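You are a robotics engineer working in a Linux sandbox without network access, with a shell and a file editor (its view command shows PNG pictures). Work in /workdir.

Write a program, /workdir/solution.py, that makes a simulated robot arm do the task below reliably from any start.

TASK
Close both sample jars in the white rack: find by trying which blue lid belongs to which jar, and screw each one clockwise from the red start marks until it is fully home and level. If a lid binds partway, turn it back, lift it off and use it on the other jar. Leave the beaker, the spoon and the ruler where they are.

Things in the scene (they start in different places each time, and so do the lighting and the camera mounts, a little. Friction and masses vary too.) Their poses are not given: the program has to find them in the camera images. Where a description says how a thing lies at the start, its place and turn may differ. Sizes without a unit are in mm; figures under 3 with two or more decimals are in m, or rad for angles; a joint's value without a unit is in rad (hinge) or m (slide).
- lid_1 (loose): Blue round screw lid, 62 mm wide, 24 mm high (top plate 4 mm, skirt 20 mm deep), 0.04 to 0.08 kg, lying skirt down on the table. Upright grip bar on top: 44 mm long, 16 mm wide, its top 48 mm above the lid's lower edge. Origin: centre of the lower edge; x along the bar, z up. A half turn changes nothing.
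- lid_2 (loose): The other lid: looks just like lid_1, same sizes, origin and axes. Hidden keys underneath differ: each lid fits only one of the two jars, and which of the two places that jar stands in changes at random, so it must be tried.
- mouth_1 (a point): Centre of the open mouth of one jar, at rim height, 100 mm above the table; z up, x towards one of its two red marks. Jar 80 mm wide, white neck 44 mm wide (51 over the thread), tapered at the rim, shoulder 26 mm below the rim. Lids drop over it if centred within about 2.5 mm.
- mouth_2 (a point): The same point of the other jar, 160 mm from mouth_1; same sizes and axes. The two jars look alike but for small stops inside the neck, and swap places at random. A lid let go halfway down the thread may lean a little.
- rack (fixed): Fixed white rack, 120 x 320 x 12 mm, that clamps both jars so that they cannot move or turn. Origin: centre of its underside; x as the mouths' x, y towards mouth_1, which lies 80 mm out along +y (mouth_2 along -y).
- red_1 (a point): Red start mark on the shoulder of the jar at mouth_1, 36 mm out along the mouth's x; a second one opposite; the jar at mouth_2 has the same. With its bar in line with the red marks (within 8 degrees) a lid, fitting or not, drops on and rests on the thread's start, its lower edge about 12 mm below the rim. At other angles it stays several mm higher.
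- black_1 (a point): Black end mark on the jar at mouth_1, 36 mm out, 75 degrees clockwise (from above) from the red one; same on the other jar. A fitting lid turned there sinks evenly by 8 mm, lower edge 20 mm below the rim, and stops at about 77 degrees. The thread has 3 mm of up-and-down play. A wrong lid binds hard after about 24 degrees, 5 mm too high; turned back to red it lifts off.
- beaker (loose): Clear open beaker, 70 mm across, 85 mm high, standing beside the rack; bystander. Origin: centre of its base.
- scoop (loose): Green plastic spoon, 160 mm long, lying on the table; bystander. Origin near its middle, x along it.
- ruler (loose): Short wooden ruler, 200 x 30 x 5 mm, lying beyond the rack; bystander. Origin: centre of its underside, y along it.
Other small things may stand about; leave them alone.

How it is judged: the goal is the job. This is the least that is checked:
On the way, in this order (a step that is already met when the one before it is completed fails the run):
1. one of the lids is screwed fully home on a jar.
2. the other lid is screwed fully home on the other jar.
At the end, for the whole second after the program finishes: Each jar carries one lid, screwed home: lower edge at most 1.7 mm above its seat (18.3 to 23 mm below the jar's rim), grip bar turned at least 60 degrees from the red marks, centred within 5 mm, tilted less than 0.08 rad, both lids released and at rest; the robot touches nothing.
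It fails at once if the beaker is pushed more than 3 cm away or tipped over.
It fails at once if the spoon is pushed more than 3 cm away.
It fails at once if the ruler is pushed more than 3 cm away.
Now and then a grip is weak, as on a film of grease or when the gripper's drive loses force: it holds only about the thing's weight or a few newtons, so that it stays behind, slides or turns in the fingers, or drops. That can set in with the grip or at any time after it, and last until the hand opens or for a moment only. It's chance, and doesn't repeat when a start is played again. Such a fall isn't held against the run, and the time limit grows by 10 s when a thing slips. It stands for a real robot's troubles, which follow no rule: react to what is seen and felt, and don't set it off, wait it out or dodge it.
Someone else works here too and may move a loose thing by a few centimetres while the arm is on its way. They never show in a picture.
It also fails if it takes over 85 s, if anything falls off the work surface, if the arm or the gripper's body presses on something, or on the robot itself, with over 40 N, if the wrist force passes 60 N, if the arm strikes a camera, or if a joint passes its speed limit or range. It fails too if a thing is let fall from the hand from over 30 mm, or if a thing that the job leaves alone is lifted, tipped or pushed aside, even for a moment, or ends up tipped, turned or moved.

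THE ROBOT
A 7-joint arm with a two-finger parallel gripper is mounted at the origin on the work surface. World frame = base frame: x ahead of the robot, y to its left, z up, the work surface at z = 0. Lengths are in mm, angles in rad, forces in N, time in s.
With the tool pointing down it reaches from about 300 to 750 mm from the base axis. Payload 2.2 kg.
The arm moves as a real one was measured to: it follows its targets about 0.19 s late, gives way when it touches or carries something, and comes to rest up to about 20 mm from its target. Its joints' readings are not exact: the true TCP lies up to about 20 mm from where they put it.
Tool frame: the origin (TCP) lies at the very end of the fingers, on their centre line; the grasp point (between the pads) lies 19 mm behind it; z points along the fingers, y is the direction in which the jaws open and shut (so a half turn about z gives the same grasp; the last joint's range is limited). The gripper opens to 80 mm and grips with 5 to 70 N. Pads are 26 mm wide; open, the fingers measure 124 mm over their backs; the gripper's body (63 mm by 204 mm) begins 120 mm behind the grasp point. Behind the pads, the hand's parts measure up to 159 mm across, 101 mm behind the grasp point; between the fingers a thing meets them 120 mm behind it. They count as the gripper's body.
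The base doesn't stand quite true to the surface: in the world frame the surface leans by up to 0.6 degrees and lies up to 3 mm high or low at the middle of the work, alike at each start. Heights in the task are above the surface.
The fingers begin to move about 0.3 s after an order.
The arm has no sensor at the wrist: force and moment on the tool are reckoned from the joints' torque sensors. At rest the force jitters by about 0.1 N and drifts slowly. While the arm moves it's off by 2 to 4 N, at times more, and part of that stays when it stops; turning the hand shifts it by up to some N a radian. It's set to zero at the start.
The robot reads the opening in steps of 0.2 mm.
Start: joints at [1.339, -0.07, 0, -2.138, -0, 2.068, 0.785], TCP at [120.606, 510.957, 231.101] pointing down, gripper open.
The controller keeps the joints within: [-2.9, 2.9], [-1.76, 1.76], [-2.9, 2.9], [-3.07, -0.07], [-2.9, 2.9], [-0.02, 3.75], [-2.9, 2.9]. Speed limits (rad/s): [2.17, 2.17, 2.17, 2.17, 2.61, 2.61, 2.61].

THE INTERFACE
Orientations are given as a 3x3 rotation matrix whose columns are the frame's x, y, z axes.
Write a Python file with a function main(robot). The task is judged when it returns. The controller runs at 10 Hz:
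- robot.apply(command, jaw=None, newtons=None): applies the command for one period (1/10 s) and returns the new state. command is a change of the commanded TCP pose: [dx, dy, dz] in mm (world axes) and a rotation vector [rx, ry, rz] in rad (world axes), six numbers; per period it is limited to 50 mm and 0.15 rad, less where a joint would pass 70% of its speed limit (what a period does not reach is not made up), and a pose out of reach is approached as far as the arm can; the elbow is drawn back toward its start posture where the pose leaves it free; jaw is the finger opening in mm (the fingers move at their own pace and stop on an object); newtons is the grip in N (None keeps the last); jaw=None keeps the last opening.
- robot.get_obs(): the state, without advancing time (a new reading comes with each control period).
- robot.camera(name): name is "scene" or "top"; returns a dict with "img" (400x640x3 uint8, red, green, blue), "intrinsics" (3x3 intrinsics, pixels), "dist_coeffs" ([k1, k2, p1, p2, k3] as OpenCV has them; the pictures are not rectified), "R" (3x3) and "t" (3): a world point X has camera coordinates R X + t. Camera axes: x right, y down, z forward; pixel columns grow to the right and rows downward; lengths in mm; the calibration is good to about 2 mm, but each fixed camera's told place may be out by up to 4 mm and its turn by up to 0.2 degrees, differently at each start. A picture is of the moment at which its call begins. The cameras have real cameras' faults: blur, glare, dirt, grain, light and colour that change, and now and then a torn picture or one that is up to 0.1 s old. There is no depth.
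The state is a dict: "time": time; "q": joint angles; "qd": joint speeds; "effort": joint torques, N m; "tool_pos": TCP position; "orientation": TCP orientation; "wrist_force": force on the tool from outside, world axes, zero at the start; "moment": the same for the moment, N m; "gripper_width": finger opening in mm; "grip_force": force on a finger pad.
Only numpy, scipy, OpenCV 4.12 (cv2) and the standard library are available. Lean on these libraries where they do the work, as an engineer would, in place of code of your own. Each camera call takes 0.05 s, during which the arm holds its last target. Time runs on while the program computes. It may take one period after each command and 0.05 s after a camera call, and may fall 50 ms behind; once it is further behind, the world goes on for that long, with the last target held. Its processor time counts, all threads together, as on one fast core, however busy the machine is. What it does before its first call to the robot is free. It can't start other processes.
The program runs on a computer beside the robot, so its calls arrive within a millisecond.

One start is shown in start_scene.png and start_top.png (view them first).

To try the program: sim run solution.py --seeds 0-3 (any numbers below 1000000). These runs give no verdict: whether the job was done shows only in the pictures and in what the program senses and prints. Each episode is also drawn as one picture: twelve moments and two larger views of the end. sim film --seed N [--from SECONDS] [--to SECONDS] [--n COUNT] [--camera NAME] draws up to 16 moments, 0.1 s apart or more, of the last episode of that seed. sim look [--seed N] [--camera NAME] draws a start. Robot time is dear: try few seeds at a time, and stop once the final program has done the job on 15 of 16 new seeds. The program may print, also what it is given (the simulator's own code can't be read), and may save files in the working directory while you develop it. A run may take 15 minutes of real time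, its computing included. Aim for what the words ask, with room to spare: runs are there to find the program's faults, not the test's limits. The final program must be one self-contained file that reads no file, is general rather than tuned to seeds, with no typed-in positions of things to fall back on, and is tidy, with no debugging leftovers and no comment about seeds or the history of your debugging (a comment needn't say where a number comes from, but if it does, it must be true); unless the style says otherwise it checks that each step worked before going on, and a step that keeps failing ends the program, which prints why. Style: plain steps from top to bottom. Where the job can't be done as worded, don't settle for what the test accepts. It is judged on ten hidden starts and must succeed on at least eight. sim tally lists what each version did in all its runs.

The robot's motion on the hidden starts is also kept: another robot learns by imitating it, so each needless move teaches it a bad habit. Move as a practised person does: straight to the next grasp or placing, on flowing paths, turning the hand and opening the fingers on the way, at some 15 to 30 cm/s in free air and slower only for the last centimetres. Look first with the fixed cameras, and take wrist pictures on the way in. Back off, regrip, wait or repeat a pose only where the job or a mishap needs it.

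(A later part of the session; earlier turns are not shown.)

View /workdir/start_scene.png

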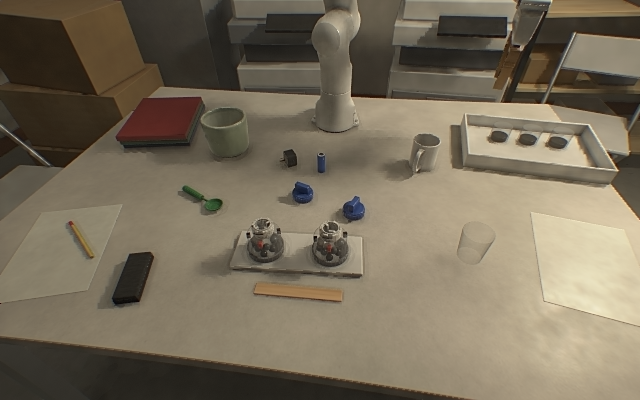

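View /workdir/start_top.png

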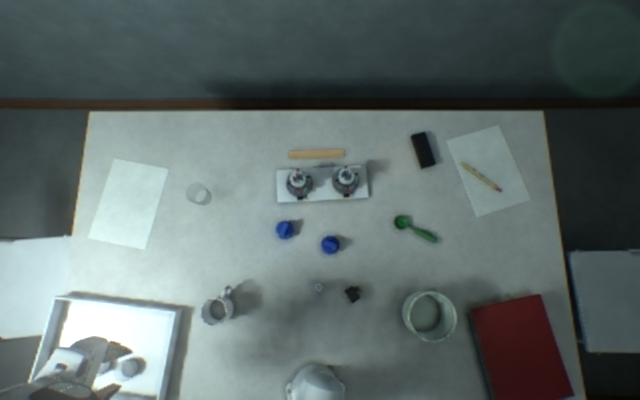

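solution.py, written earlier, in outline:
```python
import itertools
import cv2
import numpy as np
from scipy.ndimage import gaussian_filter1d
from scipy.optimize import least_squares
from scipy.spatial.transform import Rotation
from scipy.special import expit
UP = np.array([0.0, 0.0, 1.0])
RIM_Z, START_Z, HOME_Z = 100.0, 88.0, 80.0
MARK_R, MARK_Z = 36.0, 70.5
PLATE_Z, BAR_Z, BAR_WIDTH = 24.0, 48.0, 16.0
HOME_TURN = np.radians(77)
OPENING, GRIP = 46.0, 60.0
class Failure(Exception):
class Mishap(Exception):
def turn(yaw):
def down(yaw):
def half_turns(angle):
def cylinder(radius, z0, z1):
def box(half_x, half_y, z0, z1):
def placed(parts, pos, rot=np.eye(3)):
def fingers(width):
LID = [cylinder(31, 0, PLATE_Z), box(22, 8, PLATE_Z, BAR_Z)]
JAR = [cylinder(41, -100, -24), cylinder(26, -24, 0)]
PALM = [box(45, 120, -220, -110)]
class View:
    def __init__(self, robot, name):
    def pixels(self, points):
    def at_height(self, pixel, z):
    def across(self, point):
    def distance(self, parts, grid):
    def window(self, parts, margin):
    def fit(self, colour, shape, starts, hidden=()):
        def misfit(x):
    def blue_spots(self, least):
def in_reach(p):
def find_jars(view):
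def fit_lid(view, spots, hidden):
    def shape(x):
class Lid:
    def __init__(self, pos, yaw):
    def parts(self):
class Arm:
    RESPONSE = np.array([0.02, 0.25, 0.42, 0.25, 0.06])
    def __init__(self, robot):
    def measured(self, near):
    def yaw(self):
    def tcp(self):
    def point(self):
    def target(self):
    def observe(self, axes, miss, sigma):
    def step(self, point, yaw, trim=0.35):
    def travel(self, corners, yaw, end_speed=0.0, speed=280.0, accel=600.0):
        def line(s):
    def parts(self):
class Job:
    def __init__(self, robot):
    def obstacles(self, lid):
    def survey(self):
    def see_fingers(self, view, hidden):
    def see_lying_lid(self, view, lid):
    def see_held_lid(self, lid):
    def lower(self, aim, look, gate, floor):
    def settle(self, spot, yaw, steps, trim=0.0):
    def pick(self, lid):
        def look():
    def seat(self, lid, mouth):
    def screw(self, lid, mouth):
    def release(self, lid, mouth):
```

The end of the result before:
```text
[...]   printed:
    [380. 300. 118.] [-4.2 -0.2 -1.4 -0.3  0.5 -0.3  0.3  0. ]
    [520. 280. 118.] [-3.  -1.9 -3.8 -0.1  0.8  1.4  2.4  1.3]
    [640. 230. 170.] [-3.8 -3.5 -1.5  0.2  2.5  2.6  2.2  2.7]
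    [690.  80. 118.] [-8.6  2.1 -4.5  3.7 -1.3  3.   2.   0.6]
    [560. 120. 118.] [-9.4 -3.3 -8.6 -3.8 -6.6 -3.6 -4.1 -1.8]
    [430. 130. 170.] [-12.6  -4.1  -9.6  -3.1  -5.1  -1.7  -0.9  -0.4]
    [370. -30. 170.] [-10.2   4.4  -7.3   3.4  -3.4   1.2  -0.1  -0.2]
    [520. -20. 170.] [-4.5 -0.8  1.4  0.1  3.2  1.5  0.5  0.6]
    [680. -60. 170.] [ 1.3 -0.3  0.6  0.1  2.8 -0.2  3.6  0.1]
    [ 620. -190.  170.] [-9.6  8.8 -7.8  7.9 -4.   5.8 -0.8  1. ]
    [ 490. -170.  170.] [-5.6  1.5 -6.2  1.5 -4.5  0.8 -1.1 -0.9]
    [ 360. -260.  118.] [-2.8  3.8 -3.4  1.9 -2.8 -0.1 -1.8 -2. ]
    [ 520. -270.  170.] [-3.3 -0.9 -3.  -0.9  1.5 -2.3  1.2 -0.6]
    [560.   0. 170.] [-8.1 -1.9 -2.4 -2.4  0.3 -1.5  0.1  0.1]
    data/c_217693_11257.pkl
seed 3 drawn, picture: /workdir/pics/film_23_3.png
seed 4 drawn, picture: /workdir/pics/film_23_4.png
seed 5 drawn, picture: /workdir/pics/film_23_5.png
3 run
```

```bash
cd /workdir; cat > kin.py <<'E'
import numpy as np
DH=[(0,333,0),(0,0,-1),(0,316,1),(82.5,0,1),(-82.5,384,-1),(0,0,1),(88,0,1)]
def fk(q,L=0):
    T=np.eye(4);O=[];Z=[]
    for (a,d,s),t in zip(DH,q):
        ca=1-abs(s);c,n=np.cos(t),np.sin(t)
        T=T@np.array([[c,-n,0,a],[n*ca,c*ca,-s,-s*d],[n*s,c*s,ca,ca*d],[0,0,0,1]]);O.append(T[:3,3]);Z.append(T[:3,2])
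    p=T[:3,3]+L*T[:3,2];O=np.array(O);Z=np.array(Z)
    return p,np.vstack([np.cross(Z,p-O).T,Z.T])
E
cat > t3.py <<'E'
from solution import *
from kin import *
import pickle,glob
np.set_printoptions(suppress=True,linewidth=200,precision=1)
class Rb:
    def __init__(s,c): s.c=c
    def camera(s,n): return s.c
D=[]
sets=[[(o,c) for k,n,c,o in pickle.load(open(f,'rb')) if k=='c'][1:] for f in sorted(glob.glob('data/c_*'))]
sets+=[[(o,s) for o,s,t in pickle.load(open(f,'rb'))[1][1:7]] for f in sorted(glob.glob('data/e1_*'))]
o=sets[0][0][0];print(np.linalg.norm(o['tool_pos']-fk(o['q'])[0]))
for i,S in enumerate(sets):
  for o,c in S:
    v=View(Rb(c),'s');p=o['tool_pos'];R=o['orientation'];B=v.across(p);P=fingers(o['gripper_width'])
    x,q=v.fit(v.orange,lambda x:placed(P,p+x@B,R),[np.array(s,float) for s in itertools.product((-10,0,10),repeat=2)],placed(PALM,p,R))
    print(i,p,x,'%.2f'%q);D.append((i,o['q'],p,B,x,q))
pickle.dump(D,open('data/D.pk','wb'))
E
python3 t3.py
```

```text
312.30000000000007
0 [379.8 299.9 116.2] [-6.2  0.9] 0.83
0 [520.2 281.  115.7] [-2.9  2.9] 0.92
0 [640.6 232.6 115.5] [0.9 3.5] 0.92
0 [693.1  83.8 116.9] [8.2 2.8] 0.84
0 [559.1 118.8 168.1] [4.7 1.2] 0.90
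0 [429.  129.  116.3] [1.5 1.2] 0.90
0 [369.7 -31.7 168.4] [ 6.4 -0.5] 0.91
0 [519.4 -20.4 169. ] [ 8.3 -0.2] 0.87
0 [680.6 -60.6 115.7] [13.2 -0.6] 0.90
0 [ 619.5 -190.1  116.8] [13.3 -5.3] 0.86
0 [ 489.1 -170.2  168.1] [11.8 -3.3] 0.89
0 [ 360.2 -259.5  168.5] [11.3 -6.1] 0.94
0 [ 520.  -269.9  116.6] [12.1 -5.8] 0.89
0 [560.1  -0.6 116.5] [8.3 1.2] 0.89
1 [380.2 299.1 168.4] [-4.6  3.9] 0.89
1 [520.  280.9 116.1] [-3.2  8.9] 0.87
1 [639.9 233.3 116. ] [0.8 8.6] 0.89
1 [692.2  82.7 116.8] [8.2 7.8] 0.32
1 [558.4 119.5 167.7] [4.9 6.6] 0.91
1 [429.3 129.2 116.2] [1.6 5.6] 0.88
1 [370.  -32.9 116.8] [6.8 5. ] 0.92
1 [519.8 -20.  116.5] [8.6 5.2] 0.89
1 [680.8 -58.9 115.6] [12.6  0.7] 0.80
1 [ 619.1 -188.5  116.4] [13.8 -2. ] 0.81
1 [ 487.5 -169.2  115.7] [11.5  1.3] 0.90
1 [ 358.9 -262.2  116.9] [12.8 -1.1] 0.89
1 [ 520.1 -269.9  116.6] [14.1 -2.7] 0.96
1 [560.6  -0.7 116.6] [8.9 4.8] 0.88
2 [379.8 299.9 116.2] [-7.2  2.1] 0.93
2 [520.2 281.1 115.7] [-3.7  4.4] 0.91
2 [640.8 233.4 166.6] [0.3 3.7] 0.86
2 [692.9  80.6 116.9] [6.6 2.4] 0.82
2 [558.9 119.  116.3] [2.4 4.1] 0.89
2 [430.4 130.  168.8] [0.6 2.1] 0.92
2 [369.7 -30.7 168.5] [6.2 1. ] 0.90
2 [519.3 -19.8 169.3] [7.7 1.9] 0.88
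2 [682.5 -59.3 165.7] [10.2 -3.6] 0.85
2 [ 619.9 -190.3  168.6] [11.6 -3.4] 0.91
2 [ 490.  -170.8  168.6] [10.8 -2.2] 0.92
2 [ 359.5 -261.4  116.8] [ 9.7 -3.6] 0.91
2 [ 519.9 -269.8  168.2] [10.8 -7.3] 0.89
2 [559.1  -0.4 169.3] [8.2 1. ] 0.86
3 [444.2 195.2 146.3] [-1.   8.1] 0.84
3 [447.9 197.8 128.5] [-2.5  8.8] 0.93
3 [ 443.6 -148.2  126.3] [11.8  3.7] 0.92
3 [599.1 -83.6 144.2] [11.4  4. ] 0.80
3 [598.1 -83.2 144.2] [-10. -10.] 0.00
3 [598.5  81.7 144.4] [4.9 7.3] 0.81
4 [444.2 195.2 146.3] [ 0.1 -0.5] 0.94
4 [447.9 197.8 128.5] [-0.9 -0.2] 0.99
4 [ 443.6 -148.2  126.3] [11.3 -4.6] 0.95
4 [599.1 -83.6 144.3] [10.2 -4.5] 0.93
4 [598.1 -83.2 144.2] [11.2 -3.5] 0.99
4 [598.5  81.7 144.4] [ 5.7 -0.5] 0.94
```

```bash
cd /workdir; cat > t4.py <<'E'
from kin import *
import pickle
np.set_printoptions(suppress=True,linewidth=200,precision=2)
D=[d for d in pickle.load(open('data/D.pk','rb')) if d[5]>.7]
q0=np.array([0,0.1,0,-2.2,0,2.3,.8])
def feats(q,mode):
    J=fk(q,312.3)[1][:3]
    return {'off':J*.02,'gain':np.c_[J*.02,J*(q-q0)*.02],'tr':np.c_[J*.02,np.eye(3)*5],'all':np.c_[J*.02,J*(q-q0)*.02,np.eye(3)*5]}[mode]
for mode in('off','gain','tr','all'):
    A=[];y=[]
    for i,q,p,B,x,s in D:
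        C=np.zeros((3,15));C[:,3*i:3*i+3]=np.eye(3)*3
        A.append(B@np.c_[feats(q,mode),C]);y.append(x)
    A=np.vstack(A);y=np.concatenate(y)
    w=np.linalg.solve(A.T@A+np.eye(A.shape[1]),A.T@y);r=(y-A@w).reshape(-1,2)
    print(mode,r.std(0),w[:-15],w[-15:]*3)
    for i,q,p,B,x,s in D[:14:2]: print('   ',p.round(),feats(q,mode)@w[:-15])
E
python3 t4.py
cat > t5.py <<'E'
from kin import *
import pickle,glob
from scipy.spatial.transform import Rotation as Ro
np.set_printoptions(suppress=True,linewidth=200,precision=3)
rows=[]
for f in sorted(glob.glob('data/c_*')):
    log=[l for l in pickle.load(open(f,'rb')) if l[0]=='a']
    p=np.array([120.606,510.957,231.101]);R=Ro.from_euler('z',1.339)*Ro.from_euler('x',np.pi)
    for k,(_,c,j,o) in enumerate(log[:-1]):
        p=p+c[:3];R=Ro.from_rotvec(c[3:])*R
        if k<1: continue
        e=np.r_[p-o['tool_pos'],(R*Ro.from_matrix(o['orientation']).inv()).as_rotvec()]
        rows.append((e,o['q'],o['qd'],(log[k+1][3]['qd']-log[k-1][3]['qd'])/.2))
Kq=np.diag([40,30,50,25,35,25,10.]);Kqd=np.diag([4,6,5,5,3,2,1.])
for name,Kx in(('joint',None),('750',[750]*3+[15]*3),('400',[400]*3+[15]*3)):
  for L in (0,312.3):
    A=[];y=[];W=np.diag([1,1,1,300,300,100.])
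    for e,q,qd,qdd in rows:
        J=fk(q,312.3)[1];Jf=fk(q,L+107*(L==0))[1]*np.array([[1e-3]*3+[1]*3]).T
        G=J if Kx is None else J@np.linalg.inv(Kq+Jf.T@np.diag(Kx)@Jf)
        F=[G*qd,G*np.tanh(qd/.01),G*qdd,G]
        if Kx: F+=[J@qd[:,None],G@Jf[:3].T@Jf[:3]@qd[:,None],G@Jf[3:].T@Jf[3:]@qd[:,None]]
        A.append(W@np.hstack(F));y.append(W@e)
    A=np.vstack(A);y=np.concatenate(y);w=np.linalg.lstsq(A,y,rcond=None)[0]
    print(name,L,(y-A@w).reshape(-1,6).std(0));print(w[:28].reshape(4,7),w[28:])
E
python3 t5.py
```

```text
off [0.51 0.8 ] [ 0.56  0.29 -0.02 -0.32  0.63 -1.05 -0.  ] [-0.22 -1.51  0.26 -2.1  -1.58  4.1   0.8  -2.59  2.12 -3.3  -2.17  5.21  1.34 -1.1  -1.22]
    [380. 300. 116.] [-13.07  -1.62  -7.22]
    [641. 233. 115.] [-13.42   5.91  -8.62]
    [559. 119. 168.] [-12.12   6.36  -8.02]
    [370. -32. 168.] [-10.29   6.73  -6.79]
    [681. -61. 116.] [-9.74 10.97 -8.68]
    [ 489. -170.  168.] [-7.4  11.09 -7.67]
    [ 520. -270.  117.] [-5.9  12.71 -7.98]
gain [0.45 0.75] [ 0.61 -0.09 -0.03 -0.55  0.53 -0.96 -0.   -0.06  0.24 -0.2  -0.15  0.24 -0.57  0.  ] [ 0.12 -1.51 -1.62 -1.36 -1.61  2.54  1.22 -2.61  0.37 -2.54 -2.36  3.54  2.12 -1.32 -2.9 ]
    [380. 300. 116.] [-13.25  -1.42  -4.84]
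    [641. 233. 115.] [-13.86   5.73  -7.39]
    [559. 119. 168.] [-12.17   6.18  -5.73]
    [370. -32. 168.] [-9.11  7.07 -4.06]
    [681. -61. 116.] [-10.18  11.26  -7.45]
    [ 489. -170.  168.] [-7.25 11.22 -5.14]
    [ 520. -270.  117.] [-6.09 13.14 -5.93]
tr [0.52 0.77] [ 0.67  0.33 -0.07 -0.48  0.53 -0.74 -0.   -0.2  -0.39  0.62] [ 0.37  0.17 -1.62 -1.45  0.04  2.2   1.25 -0.89  0.19 -2.54 -0.56  3.41  2.01  0.53 -3.06]
    [380. 300. 116.] [-14.18  -3.33  -5.32]
    [641. 233. 115.] [-14.19   4.23  -7.03]
    [559. 119. 168.] [-12.86   4.72  -6.33]
    [370. -32. 168.] [-10.96   5.16  -4.91]
    [681. -61. 116.] [-10.39   9.27  -7.11]
    [ 489. -170.  168.] [-8.06  9.26 -5.9 ]
    [ 520. -270.  117.] [-6.59 10.99 -6.25]
all [0.46 0.74] [ 0.62  0.   -0.03 -0.6   0.54 -0.77 -0.   -0.06  0.2  -0.25 -0.12  0.19 -0.39  0.   -0.12 -0.41  0.23] [ 0.19  0.24 -1.91 -1.33  0.13  2.2   1.29 -0.86  0.11 -2.5  -0.65  3.21  2.15  0.4  -3.2 ]
    [380. 300. 116.] [-13.85  -3.15  -4.74]
    [641. 233. 115.] [-14.27   4.05  -7.31]
    [559. 119. 168.] [-12.57   4.44  -5.76]
    [370. -32. 168.] [-9.64  5.32 -4.05]
    [681. -61. 116.] [-10.44   9.48  -7.37]
    [ 489. -170.  168.] [-7.56  9.31 -5.17]
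    [ 520. -270.  117.] [-6.32 11.19 -5.88]
joint 0 [4.233 2.707 3.2   2.748 3.052 1.144]
[[ 0.154  0.212  0.157  0.221  0.086  0.228  0.188]
 [ 0.003  0.006  0.004  0.006  0.019  0.014  0.022]
 [ 0.018  0.023  0.019  0.021  0.005  0.023  0.013]
 [-0.016 -0.012  0.016 -0.002 -0.003 -0.007  0.002]] []
joint 312.3 [4.233 2.707 3.2   2.748 3.052 1.144]
[[ 0.154  0.212  0.157  0.221  0.086  0.228  0.188]
 [ 0.003  0.006  0.004  0.006  0.019  0.014  0.022]
 [ 0.018  0.023  0.019  0.021  0.005  0.023  0.013]
 [-0.016 -0.012  0.016 -0.002 -0.003 -0.007  0.002]] []
750 0 [3.077 2.744 3.488 2.561 2.767 1.192]
[[-5.891  3.085 -4.708  3.222 -2.2   -0.148  0.273]
 [ 1.799  1.839  1.635  1.661  1.05   0.705  0.514]
 [ 4.772  3.331  7.135  1.399  0.358  0.128  0.197]
 [-0.435 -2.818  0.181  1.477 -0.135  0.023  0.021]] [0.166 0.493 0.4  ]
750 312.3 [4.648 3.465 3.802 2.83  3.429 1.224]
[[-8.208  0.11  -9.8    2.245 -5.564 -2.108  0.056]
 [ 1.165  1.437  1.733  0.758  1.26   1.289  0.514]
 [ 3.986  2.764  4.63   0.4    0.638  0.498  0.19 ]
 [-0.842 -2.575  0.532  1.429 -0.223 -0.113  0.027]] [0.184 1.337 0.195]
400 0 [2.755 2.473 3.178 2.428 2.22  1.134]
[[ 2.462  3.992  0.463  3.476 -1.317  0.586  0.407]
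 [ 1.223  1.238  1.436  1.196  1.029  0.713  0.578]
 [ 3.921  2.253  5.129  1.21   0.201  0.243  0.247]
 [-0.35  -1.79   0.254  0.844 -0.137 -0.054  0.021]] [ 0.139 -0.784  0.861]
400 312.3 [3.622 2.961 3.425 2.691 3.235 1.221]
[[-2.236  1.621 -4.593  2.915 -3.579 -1.164  0.202]
 [ 0.865  0.995  1.47   1.106  1.272  1.116  0.537]
 [ 3.671  2.001  4.254  1.207  0.472  0.421  0.187]
 [-0.78  -1.669  0.642  0.919 -0.22  -0.145  0.026]] [0.161 0.853 0.58 ]
```

```bash
cd /workdir; cat > t6.py <<'E'
from kin import *
import pickle,glob
from scipy.spatial.transform import Rotation as Ro
np.set_printoptions(suppress=True,linewidth=200,precision=1)
h=np.array([0.02, 0.25, 0.42, 0.25, 0.06])
log=pickle.load(open(sorted(glob.glob('data/c_*'))[0],'rb'))
p=np.array([120.606,510.957,231.101]);H=[p]*5;n=0
for k,c,j,o in log:
    if k=='c': print();n+=1;continue
    p=p+c[:3];H=[p]+H[:-1]
    if n in(2,4,6,9,10): print(o['tool_pos'],'v',c[:3]*10,'d',h@H-o['tool_pos'],o['qd']*100, o['orientation'][:2,2]*100)
E
python3 t6.py
```

```text


[379.9 299.9 116. ] v [20.7 -3.   9.1] d [0.7 2.2 1.6] [-4.4  0.1  4.1 -0.1  0.1  0.2 -0.5] [-0.  -0.2]
[380.2 299.6 116. ] v [59.7 -8.2 27. ] d [1.  2.3 1.8] [-5.6 -0.1  3.7  0.   0.7  0.4 -2.2] [-0.  -0.2]
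[381.5 298.4 116.2] v [100.4 -13.3  45.1] d [2.4 3.2 2.8] [-8.   0.1  1.7  1.1  1.7 -0.2 -4.2] [-0.  -0.1]
[386.1 296.7 118.1] v [144.2 -16.3  65.6] d [3.5 4.1 3.5] [-12.    1.6  -0.   10.3   2.2  -0.   -2.8] [0.3 0.3]
[396.9 296.  123. ] v [185.8 -19.9  84.1] d [2.6 3.7 3. ] [-17.3   8.   -0.1  24.2   3.2  -1.4  -0.7] [1.3 1.1]
[411.9 294.9 130.2] v [219.5 -29.1  97.9] d [1.5 3.1 2.2] [-21.4  16.1  -0.1  42.7   4.5 -22.   -0.1] [2.1 1.7]
[429.7 292.8 139.4] v [228.1 -33.7  99.8] d [1.7 3.1 1.1] [-23.8  25.   -1.5  60.6   6.  -37.3  -0.6] [2.2 1.8]
[450.4 289.7 149.9] v [192.6 -28.   76.2] d [ 1.8  3.4 -0.2] [-23.2  32.9  -5.   73.2   7.3 -44.8  -2. ] [2.1 1.5]
[472.1 286.2 160. ] v [161.5 -22.3  25.1] d [ 1.4  4.  -1.1] [-22.   37.2  -5.   73.9   7.7 -41.9  -1.2] [1.8 1.2]
[492.1 283.  167. ] v [ 80.2  -9.2 -91.7] d [ 0.7  4.4 -1.4] [-19.9  38.7  -2.1  63.8   7.8 -29.4  -0.8] [1.5 0.9]
[507.9 281.  167.5] v [ 15.    0.5 -85.2] d [-0.1  4.3 -0.8] [-14.   37.6  -0.1  40.3   6.9  -7.1  -0.5] [1.3 0.6]
[516.9 279.7 160.1] v [ -5.1   1.5 -72.2] d [-0.1  4.5  1.5] [-5.9 32.6 -0.  19.2  4.2 -0.   0.1] [0.8 0.1]
[518.6 278.5 149.2] v [ -3.7   2.  -48.3] d [1.7 5.4 4.8] [-1.8 24.3  1.3  7.2  2.2 -0.  -0. ] [-0.5 -0.9]
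[517.  278.1 139.7] v [  4.8   5.  -27. ] d [3.8 5.9 7.3] [-3.4 14.9  5.2  2.1  1.5 -0.   0. ] [-1.7 -1.8]
[515.6 278.6 134. ] v [ 11.3   4.9 -15.3] d [5.2 5.7 7.9] [-4.8  6.7  6.5  0.   1.3  4.6  0.1] [-2.4 -2.1]
[516.3 279.7 132. ] v [ 12.4   1.9 -13.8] d [4.8 4.9 6.8] [-6.1  2.   6.   0.1  1.   7.9 -0. ] [-2.3 -1.8]
[518.5 280.7 131.9] v [  5.9  -1.7 -18.5] d [3.6 4.4 4.9] [-6.8  0.4  5.6  0.1  0.5  8.4 -0.1] [-1.7 -1.4]
[520.8 281.2 132.1] v [ -1.4  -3.3 -26.9] d [2.2 4.  3. ] [-6.8  0.9  5.4  0.   0.3  7.5 -0. ] [-1.2 -0.9]
[522.8 281.5 131.5] v [ -6.4  -3.4 -32.4] d [0.8 3.7 1.7] [-6.5  2.1  5.4 -1.5  0.1  8.3  0.1] [-0.7 -0.6]
[523.6 281.5 129.3] v [ -9.2  -3.5 -33.6] d [0.  3.3 1.3] [-5.6  2.5  5.6 -4.8  0.1 10.  -0. ] [-0.5 -0.4]
[523.3 281.4 126. ] v [ -8.9  -3.4 -30.6] d [-0.2  3.1  1.6] [-5.1  2.7  5.6 -6.9 -0.  10.6  0. ] [-0.4 -0.2]
[522.4 281.3 122.2] v [ -6.2  -2.9 -25.8] d [-0.1  2.9  2.2] [-4.4  2.3  5.3 -7.   0.  10.  -0.1] [-0.3 -0.2]
[521.4 281.2 118.8] v [-3.4 -2.5  0. ] d [0.  2.7 2.7] [-4.4  1.7  5.  -6.2  0.1  8.2  0. ] [-0.3 -0.1]
[520.6 281.  116.5] v [0. 0. 0.] d [0.2 2.6 2.9] [-4.2  0.4  4.6 -3.7  0.   4.2 -0.1] [-0.4  0. ]
[520.2 281.  115.7] v [0. 0. 0.] d [0.3 2.4 2.9] [-4.2  0.   4.3 -0.6 -0.1  1.3 -0.1] [-0.4  0.1]


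[640.6 233.  115.3] v [  6.4 -19.2   7.9] d [0.3 0.6 3.9] [-2.   0.   2.   0.   0.1  0.3 -0.1] [-0.6  1. ]
[640.8 232.7 115.3] v [ 15.5 -63.6  25.2] d [0.3 0.3 4.1] [-3.1  0.   1.6  0.  -0.  -0.  -0.1] [-0.6  1.1]
[641.6 230.6 115.2] v [ 28.  -96.3  39.5] d [ 0.3 -0.2  5.2] [-5.5  0.1  0.2 -0.1 -0.2 -0.1  0.1] [-0.6  1.1]
[643.4 225.5 115.3] v [  36.5 -119.5   52.2] d [-0.  -0.9  7.5] [-10.8  -0.6   0.2  -0.   -0.1  -0.    0. ] [-0.6  1.1]
[646.8 217.  116.7] v [  36.2 -120.3   58.4] d [-0.8 -1.4  9.9] [-15.9  -3.7  -0.   -0.1  -0.1   0.   12.2] [-0.4  1.2]
[651.6 205.9 120.3] v [  34.1 -119.6   62.7] d [-2.3 -1.3 11.2] [-14.9  -6.7  -4.5  -0.1   0.1   0.   28.9] [0.2 1.3]
[657.3 193.1 125.8] v [  30.  -117.1   61.6] d [-4.5 -0.3 11.3] [-10.9  -8.8  -9.7   0.   -0.1   0.   45.1] [1.  1.3]
[662.2 180.1 132.2] v [  25.2 -112.6   56.9] d [-6.1  0.7 11. ] [ -7.5  -8.7 -12.2   1.9   0.   -7.9  58.8] [1.9 1. ]
[665.2 167.6 138.6] v [  23.9 -109.2   52.4] d [-6.   1.5 10.7] [ -5.4  -6.7 -13.1   6.2  -0.  -15.5  69.1] [2.  0.5]
[667.3 155.8 144.7] v [  29.1 -107.8   49.1] d [-5.5  2.  10.2] [ -4.9  -3.7 -12.8   9.9  -0.1 -18.7  75. ] [ 1.8 -0. ]
[669.5 144.2 150.4] v [  34.1 -108.    46.6] d [-5.1  2.6  9.9] [ -5.9  -0.8 -12.3  13.    0.1 -18.8  76.2] [ 1.5 -0.6]
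[672.1 132.5 155.6] v [  36.9 -108.3   44.3] d [-4.8  3.5  9.7] [ -7.9   0.2 -10.6  13.5   0.1 -17.8  72.7] [ 1.2 -1.1]
[674.8 120.6 160.7] v [  38.9 -109.2   38. ] d [-4.1  4.5  9.2] [-10.1   0.1  -9.1  13.6   2.8 -16.8  64.4] [ 0.9 -1.5]
[677.4 109.2 166. ] v [  42.5 -112.     3.1] d [-3.1  5.1  8.3] [-13.   -0.   -6.9  13.1   5.4 -15.1  51.8] [ 0.7 -1.5]
[680.   97.9 170.5] v [ 27.2 -59.  -91.7] d [-1.9  5.5  6.6] [-16.1   0.1  -3.3   9.1   5.6  -8.9  36.4] [ 0.5 -1.2]
[682.3  87.9 171.5] v [ 13.3 -10.5 -83.6] d [-0.5  6.   4.5] [-14.9   4.3  -0.2   1.9   5.2   0.3  21.5] [ 0.5 -0.7]
[682.3  80.7 166.7] v [  9.8   5.6 -83.4] d [2.3 7.  3.5] [-8.3 10.8  0.1  0.   3.1  0.1 10.1] [-0.2 -0.6]
[680.7  77.3 158.1] v [ 18.5   8.3 -70. ] d [5.7 7.9 4.1] [-2.5 14.5  0.9  0.7  0.9  0.2  7.3] [-1.4 -0.7]
[679.9  77.7 148.8] v [ 24.7   8.5 -51. ] d [7.9 7.4 5.4] [-2.2 14.6  5.7  0.6  0.   9.9  7.5] [-2.2 -0.9]
[681.3  80.1 140.7] v [ 23.6   3.1 -34.3] d [8.3 5.7 6.7] [-3.1 12.1  7.2  0.5  0.  14.2  5.6] [-2.3 -0.8]
[683.6  82.2 134.7] v [ 15.7  -5.1 -22.8] d [8.2 4.2 7.3] [-4.7  8.1  7.1  0.   0.1 13.6  2.9] [-1.9 -0.7]
[685.9  83.  131. ] v [  8.9  -8.7 -16.7] d [8.  3.7 7.3] [-6.3  4.7  6.4  0.1 -0.  10.2  0.2] [-1.4 -0.4]
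[687.9  82.6 129.1] v [  4.6  -7.5 -18.4] d [7.7 3.7 6.6] [-7.3  2.2  6.   0.1  0.2  6.7 -0.2] [-1.  -0.1]
[689.4  81.8 128.2] v [  1.6  -4.2 -22.7] d [7.2 3.9 5.5] [-7.   1.4  5.7 -0.1 -0.   5.   0. ] [-0.7  0.2]
[690.5  81.2 127.3] v [ -0.9  -1.9 -26.7] d [6.6 3.8 4.4] [-5.9  1.8  5.5  0.   0.   4.9 -0.1] [-0.4  0.5]
[691.5  81.3 125.8] v [ -3.1  -1.7 -29. ] d [5.9 3.2 3.7] [-4.7  3.   5.2  0.  -0.2  5.   0.1] [-0.2  0.7]
[692.2  81.9 123.6] v [ -4.7  -3.2 -29.2] d [5.1 2.4 3.4] [-3.6  4.1  4.8  0.   0.   5.2  0. ] [-0.1  0.9]
[692.8  82.7 120.8] v [-6.  -5.4 -5.7] d [4.2 1.3 3.3] [-3.   4.5  4.2 -0.   0.1  5.  -0.1] [-0.1  1.1]
[693.1  83.3 118.3] v [0. 0. 0.] d [3.5 0.4 3.6] [-2.6  3.1  3.7 -0.   0.1  3.1  0.2] [-0.1  1.2]
[693.1  83.8 116.9] v [0. 0. 0.] d [ 3.  -0.4  3.8] [-3.2  1.   3.9  0.  -0.8  1.   0.2] [-0.2  1.4]


[559.2 119.1 168. ] v [-21.    1.6   1.6] d [4.2 0.3 3.3] [ 0.1 -0.1  0.   0.   0.1  0.1 -0.1] [-0.1 -0. ]
[559.1 119.3 168. ] v [-53.9   7.5   5. ] d [3.6 0.1 3.3] [ 0.5 -0.   0.1  0.1  0.1  0.   0.1] [-0.1 -0. ]
[558.8 119.9 167.8] v [-94.6   8.9   7.8] d [ 1.5 -0.2  3.7] [ 1.9 -0.   0.2 -1.6  0.1  0.1 -0.1] [-0.1 -0. ]
[556.4 121.1 166.2] v [-139.7    9.9   11.8] d [-1.5 -0.8  5.8] [  3.2  -5.1   0.6 -11.6  -0.1   2.9   0.2] [-0.4 -0.1]
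[549.8 122.8 164.3] v [-185.5   10.8   21.1] d [-4.3 -1.6  8.5] [  4.1 -18.8   2.4 -28.1   0.1   5.3   0.1] [-0.8 -0.2]
[538.2 124.7 163.9] v [-227.5   11.8   30.6] d [-6.2 -2.6 10.3] [  5.5 -35.9   4.  -44.5  -0.    5.4   0.1] [-1.2 -0.2]
[521.4 126.8 165.7] v [-242.7   11.    31.8] d [-7.5 -3.6 10.4] [  7.1 -53.6   5.5 -58.8  -0.1   4.    0. ] [-1.4 -0.4]
[500.4 128.8 169.7] v [-204.7    6.8   13.3] d [-8.  -4.5  9.2] [  8.6 -67.    6.2 -68.5   0.    2.    0. ] [-1.4 -0.5]
[477.6 130.1 174.3] v [-150.8    2.7  -47.7] d [-7.6 -4.8  7. ] [  9.2 -70.5   5.5 -70.2   0.1   3.7   0.1] [-1.2 -0.7]
[456.6 130.4 176.7] v [ -60.    -2.3 -103. ] d [-6.6 -4.4  4.7] [  8.2 -60.6   3.7 -67.3   0.   14.6  -0. ] [-0.6 -0.8]
[440.6 129.6 174. ] v [-17.4  -1.5 -84. ] d [-5.  -3.3  3.3] [  5.3 -36.8   0.8 -57.    0.   28.5  -0.1] [ 0.3 -0.8]
[430.5 127.8 166.2] v [  5.    2.1 -82.9] d [-2.8 -1.6  3.3] [  1.  -11.   -0.1 -38.8  -0.   31.4  -0.1] [ 0.9 -0.7]
[425.4 126.3 156.8] v [ 12.4   8.6 -65.7] d [-0.7 -0.   4.2] [  0.    2.3  -0.  -23.8  -0.2  27.6  -0.5] [ 1.1 -0.7]
[423.  125.5 149.2] v [ 15.7  11.2 -47.1] d [1.5 1.  3.8] [ -0.    7.2   0.1 -11.8  -0.1  19.6  -0.6] [ 1.2 -0.6]
[422.9 125.5 143.7] v [ 18.2  10.8 -38.8] d [2.5 1.7 2.7] [ 0.  11.4 -0.1 -2.4 -0.1 13.2 -0.5] [ 1.2 -0.6]
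[424.1 126.  139.3] v [ 15.2   9.2 -35. ] d [2.8 2.2 1.9] [ 0.1 12.5 -0.1  0.2 -0.  11.8 -0.4] [ 1.2 -0.5]
[425.1 126.4 135. ] v [ 10.2   7.6 -29.8] d [3.5 2.8 2.2] [ 0.  11.8  0.  -0.  -0.1 10.  -0.4] [ 1.1 -0.5]
[425.6 126.7 130.8] v [  8.8   7.1 -25. ] d [4.4 3.5 2.8] [-0.1 10.4  0.  -0.   0.   8.4 -0.3] [ 0.9 -0.5]
[426.  126.9 127.3] v [  8.8   6.8 -21.4] d [5.2 4.  3.3] [ 0.4  8.7 -0.1  0.1  0.   6.9 -0. ] [ 0.7 -0.6]
[426.3 127.3 124.4] v [  8.5   6.3 -19.5] d [5.8 4.4 3.6] [ 0.5  7.2  0.   0.   0.   5.9 -0.1] [ 0.5 -0.6]
[426.6 127.7 122. ] v [  7.7   5.3 -19.2] d [6.4 4.6 3.8] [ 0.4  6.1 -0.   0.4 -0.   5.2  0.1] [ 0.4 -0.6]
[427.1 128.1 120.1] v [  6.8   4.2 -19.8] d [6.7 4.8 3.7] [ 0.7  5.9 -0.5  1.  -0.   4.6 -0. ] [ 0.4 -0.6]
[427.8 128.5 118.3] v [5.4 3.3 1. ] d [6.8 5.  3.5] [ 1.   5.8 -1.   1.3  0.7  4.   0.1] [ 0.4 -0.5]
[428.4 128.8 116.9] v [0. 0. 0.] d [6.8 5.1 3.5] [ 0.9  4.7 -1.3  2.3  1.1  1.1 -0.1] [ 0.2 -0.5]
[429.  129.  116.3] v [0. 0. 0.] d [6.7 5.2 3.5] [ 0.9  2.4 -1.3  1.8  0.2 -0.  -0.1] [ 0.1 -0.4]



[519.5 -20.4 169. ] v [22.3 -5.6  1.4] d [1.4 3.2 2.1] [ 0.  -0.  -0.   0.1 -0.1  0.3  0.1] [-0.1  0. ]
[519.8 -20.4 169.1] v [ 66.3 -15.    1.2] d [1.9 3.  2.1] [-0.1  0.1  0.1 -0.1 -0.   1.5 -0. ] [-0.  0.]
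[520.6 -20.4 168.9] v [110.5 -26.7   4.7] d [3.8 2.4 2.3] [-0.1  2.9 -0.   1.8  0.1  3.2  4.1] [0.2 0. ]
[524.  -20.9 169. ] v [159.4 -39.7   8.9] d [6.9 1.4 2.4] [-1.5 13.1 -0.1 17.1  0.2  0.  20.2] [ 0.5 -0. ]
[533.6 -22.7 170.5] v [186.  -47.2  10.4] d [8.  0.6 1.5] [-3.8 27.5 -0.1 36.9 -0.1  0.  39.3] [ 1.2 -0.1]
[549.8 -26.  172.5] v [184.2 -48.3   7. ] d [6.8 0.1 0.3] [-4.4 41.2 -1.  54.  -0.  -0.  56.1] [ 2.3 -0.2]
[568.8 -30.5 173.7] v [174.6 -47.8   4. ] d [ 5.1  0.2 -0.1] [ -1.8  50.9  -5.   67.3   0.3 -14.3  68.5] [ 3.1 -0.3]
[587.1 -35.6 173.8] v [167.1 -45.8   5.1] d [4.9 0.6 0.5] [ -0.   55.4  -7.5  75.4   2.2 -25.2  75.9] [ 3.  -0.4]
[604.5 -40.8 173.4] v [167.3 -43.2   8.5] d [5.  1.1 1.4] [  0.   56.7  -7.7  80.    3.5 -31.3  79. ] [ 2.3 -0.4]
[621.5 -46.  173.2] v [168.7 -41.2   5.3] d [5.  1.6 2.2] [ -0.1  56.3  -7.6  82.4   4.8 -33.8  76.5] [ 1.5 -0.3]
[638.3 -50.8 173.4] v [153.9 -35.9 -38.2] d [5.  2.1 2.6] [ -0.   55.7  -7.1  83.5   5.3 -33.1  68.8] [ 0.9 -0.3]
[654.9 -55.1 172.7] v [  63.8  -12.6 -100.7] d [4.7 2.4 2.6] [ -0.   54.1  -6.1  76.8   5.4 -24.6  55.6] [ 0.5 -0.2]
[668.9 -58.2 168. ] v [ 16.6  -1.3 -77.2] d [4.  2.4 3.2] [ 0.1 46.  -3.4 50.6  3.6 -6.6 37.8] [ 0.4 -0.2]
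[677.3 -59.7 158.4] v [ -3.4   2.1 -66.1] d [3.5 2.2 5.6] [-0.  33.8 -0.5 25.8  1.  -0.  19.7] [-0.  -0.3]
[679.7 -59.8 147.8] v [ -4.4   0.7 -43.8] d [4.3 1.8 8.4] [-0.1 21.  -0.2 10.   0.2  0.   9.8] [-1.  -0.3]
[679.1 -59.8 139.9] v [  0.4  -1.  -26.1] d [5.4 1.8 9.9] [-0.1 10.2 -0.1  2.1  0.2  0.1  6. ] [-2.  -0.2]
[678.1 -59.8 135.7] v [  4.5  -0.7 -18.6] d [6.3 1.8 9.5] [-0.1  3.3  0.1  0.1  0.2 -0.1  4. ] [-2.6 -0.2]
[678.2 -59.8 134.8] v [  6.4  -0.5 -20.3] d [6.1 1.8 7.3] [-0.2  0.3 -0.  -0.   0.3  3.8  1.9] [-2.6 -0.2]
[680.  -60.1 135.1] v [  3.2  -0.4 -26.5] d [4.8 2.  4.8] [-0.4  0.4 -0.1 -0.   0.5  7.2  0.2] [-2.1 -0.2]
[682.1 -60.6 134.9] v [ -3.6   0.7 -34.4] d [3.1 2.5 2.8] [-0.7  1.7  0.1 -1.3  0.3  9.2 -0. ] [-1.4 -0.2]
[683.5 -61.2 133. ] v [ -8.9   2.3 -37.4] d [1.9 3.  2. ] [-0.6  1.8 -0.1 -5.7  0.4 11.6 -0.1] [-0.9 -0.3]
[683.6 -61.6 129.5] v [-10.1   3.7 -34.4] d [1.5 3.6 2.3] [-0.4  1.7 -0.  -8.5  0.1 12.1  0. ] [-0.6 -0.3]
[683.  -61.9 125.3] v [ -7.7   4.4 -28.3] d [1.4 4.  3. ] [-0.1  1.4  0.1 -9.2  0.1 11.3 -0. ] [-0.5 -0.3]
[682.1 -61.9 121.3] v [ -4.8   4.4 -22.9] d [1.5 4.4 3.6] [-0.3  0.7  0.6 -8.5 -0.   9.7 -0. ] [-0.4 -0.3]
[681.3 -61.5 118.3] v [-2.7  4.   1.8] d [1.5 4.4 3.8] [-0.9  0.1  1.6 -6.9  0.1  7.6  0.1] [-0.4 -0.3]
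[680.7 -61.  116.4] v [0. 0. 0.] d [1.5 4.3 3.9] [-1.1 -0.   1.9 -3.4 -0.2  3.7  0.1] [-0.3 -0.2]
[680.6 -60.6 115.7] v [0. 0. 0.] d [1.3 4.2 3.9] [-1.3  0.1  1.4 -0.6  0.1  1.1 -0. ] [-0.3 -0.1]

[680.8 -60.4 115.7] v [ -8.7 -18.9   9. ] d [1.  4.1 3.8] [-0.8  0.   0.8 -0.  -0.1  0.3  0. ] [-0.2 -0. ]
[680.8 -60.9 115.7] v [-26.4 -49.7  26.1] d [0.8 4.  4.1] [-2.  -0.   0.4 -0.1 -0.2  0.1 -0.1] [-0.2 -0. ]
[680.6 -63.  115.7] v [-36.2 -71.7  36.6] d [-0.1  4.   5.2] [-5.   0.1  0.1  0.1 -0.1  0.   0.3] [-0.2 -0. ]
[680.2 -67.6 115.9] v [-38.5 -72.6  39.9] d [-2.   4.1  7.3] [-8.9 -1.4  0.  -0.7 -0.1  0.1  0.1] [-0.2  0. ]
[679.2 -74.3 117.3] v [-43.4 -72.1  45.4] d [-4.3  4.5  9.2] [-12.1  -6.4   1.   -4.7  -0.1  -0.1 -22.6] [-0.  0.]
[677.2 -81.9 120.5] v [-47.9 -71.   48.1] d [-6.2  5.  10. ] [-15.6 -11.9   3.7  -8.8   0.1  -0.  -49.2] [0.2 0.2]
[674.4 -89.6 125.1] v [-49.4 -69.8  46.2] d [-7.7  5.4  9.8] [-18.1 -15.6   6.4 -11.9   0.    0.  -70.6] [0.6 0.4]
[671.  -96.7 130.3] v [-49.1 -69.2  41.5] d [-8.9  5.5  9.2] [-19.2 -17.1   8.2 -13.7  -0.1  -0.1 -85.7] [1.  0.7]
[ 667.2 -103.3  135.5] v [-48.1 -70.2  37. ] d [-10.    5.1   8.6] [-19.3 -16.7   9.1 -13.7  -0.    0.  -97.1] [1.4 1.1]
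[ 663.4 -109.4  140. ] v [-46.9 -72.7  34. ] d [-11.    4.2   8.2] [ -19.3  -15.1    9.4  -12.9   -2.4    0.  -105.1] [1.7 1.4]
[ 659.5 -116.1  143.8] v [-45.8 -75.6  33. ] d [-12.    3.8   8.2] [ -19.   -13.1    9.6  -11.3   -6.2   -0.6 -109.6] [1.9 1.4]
[ 655.2 -123.1  147. ] v [-44.7 -76.   33.4] d [-12.4   3.6   8.5] [ -18.7  -11.3    9.1   -8.6   -7.2   -4.6 -112.9] [1.8 1.2]
[ 650.6 -130.3  150.1] v [-42.3 -75.7  34.7] d [-12.4   3.3   8.8] [ -18.5   -9.8    8.3   -6.1   -6.8   -7.2 -114.2] [1.5 1. ]
[ 646.1 -137.7  153.3] v [-39.2 -75.7  35.4] d [-12.3   3.1   8.9] [ -18.1   -9.1    7.2   -4.4   -5.6   -8.2 -113. ] [1.2 0.8]
[ 641.9 -145.2  156.8] v [-37.2 -75.7  34.5] d [-12.3   3.1   8.9] [ -17.3   -8.6    6.2   -3.1   -4.2   -8.  -109. ] [0.9 0.7]
[ 637.9 -152.8  160.4] v [-36.5 -76.1  30.9] d [-12.3   3.1   8.8] [ -16.4   -8.3    4.6   -2.5   -3.1   -7.4 -102. ] [0.6 0.6]
[ 634.2 -160.5  163.9] v [-37.  -77.9  20.6] d [-12.3   3.1   8.6] [-15.   -7.8   2.9  -2.4  -2.3  -6.3 -91.9] [0.5 0.5]
[ 630.4 -168.2  167. ] v [-36.2 -76.7 -15.7] d [-12.3   3.2   8.4] [-13.4  -7.    0.8  -3.5  -1.2  -3.9 -79.1] [0.4 0.4]
[ 626.8 -175.9  168.5] v [-19.8 -41.7 -73.3] d [-12.3   3.3   8.2] [-12.3  -4.9  -0.1  -6.   -0.5   0.  -62.5] [0.4 0.4]
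[ 622.2 -182.1  166.8] v [ -7.6 -15.7 -75.6] d [-10.9   2.8   7.9] [ -9.4   0.1  -0.   -8.2  -0.5   0.  -40.5] [-0.1  0.4]
[ 616.4 -185.2  162. ] v [  4.8  -1.5 -71.9] d [-7.2  1.4  7.4] [ -4.5   0.1  -0.  -12.2  -1.1   0.1 -19. ] [-1.1  0.7]
[ 611.9 -185.4  156.4] v [ 18.   -6.8 -59.8] d [-3.6 -0.7  6. ] [  0.1   0.    0.1 -14.   -1.2  10.6  -7.5] [-1.9  0.8]
[ 610.3 -185.   151. ] v [ 25.3 -12.3 -52.8] d [-1.6 -2.   4.4] [ -0.1   2.   -0.1 -11.5  -1.   16.3  -4.4] [-2.   0.8]
[ 610.8 -185.2  145.9] v [ 23.1 -12.7 -47.1] d [-0.6 -2.5  3.4] [-0.   5.3  0.  -7.  -0.8 17.4 -2.7] [-1.6  0.6]
[ 612.4 -185.7  140.8] v [ 18.   -9.8 -39.6] d [-0.1 -3.1  3. ] [-0.1  7.8  0.1 -2.8 -0.5 15.  -1.6] [-1.1  0.4]
[ 614.3 -186.2  136. ] v [ 13.  -8. -31.] d [ 0.3 -3.7  3.1] [-0.1  8.8 -0.   0.1 -0.1 11.8 -0.6] [-0.8  0.4]
[ 615.9 -186.6  131.8] v [  9.1  -7.3 -26.4] d [ 0.5 -4.3  3.4] [ 0.   7.6 -0.1  0.   0.1  9.1 -0.3] [-0.5  0.3]
[ 617.  -186.9  128.3] v [  6.4  -6.8 -23.5] d [ 0.7 -4.9  3.6] [-0.1  5.8  0.1  0.1 -0.1  7.1 -0.1] [-0.4  0.3]
[ 618.  -187.1  125.5] v [  4.7  -6.3 -22. ] d [ 0.8 -5.4  3.6] [-0.1  4.6  0.1 -0.1  0.   5.7 -0. ] [-0.2  0.3]
[ 618.7 -187.5  123.3] v [  3.1  -5.9 -22.1] d [ 0.8 -5.7  3.3] [-0.   3.8 -0.6 -0.2  0.1  4.8 -0.2] [-0.1  0.3]
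[ 619.1 -188.1  121.4] v [  1.8  -4.9 -23. ] d [ 0.8 -5.7  3. ] [ 0.   3.6 -1.1  0.1  0.1  4.4 -0.5] [-0.1  0.2]
[ 619.5 -189.   119.4] v [ 1.2 -2.8 -2. ] d [ 0.8 -5.4  2.8] [ 0.   3.5 -1.3  0.1  0.   3.8 -0.6] [-0.   0.2]
[ 619.5 -189.7  117.7] v [0. 0. 0.] d [ 0.9 -5.2  2.8] [-0.   2.4 -0.9  0.  -0.1  2.2 -0.5] [-0.   0.2]
[ 619.5 -190.1  116.8] v [0. 0. 0.] d [ 1.1 -5.   3. ] [-0.1  1.  -0.5 -0.1 -0.   0.7 -0.5] [-0.   0.1]
```

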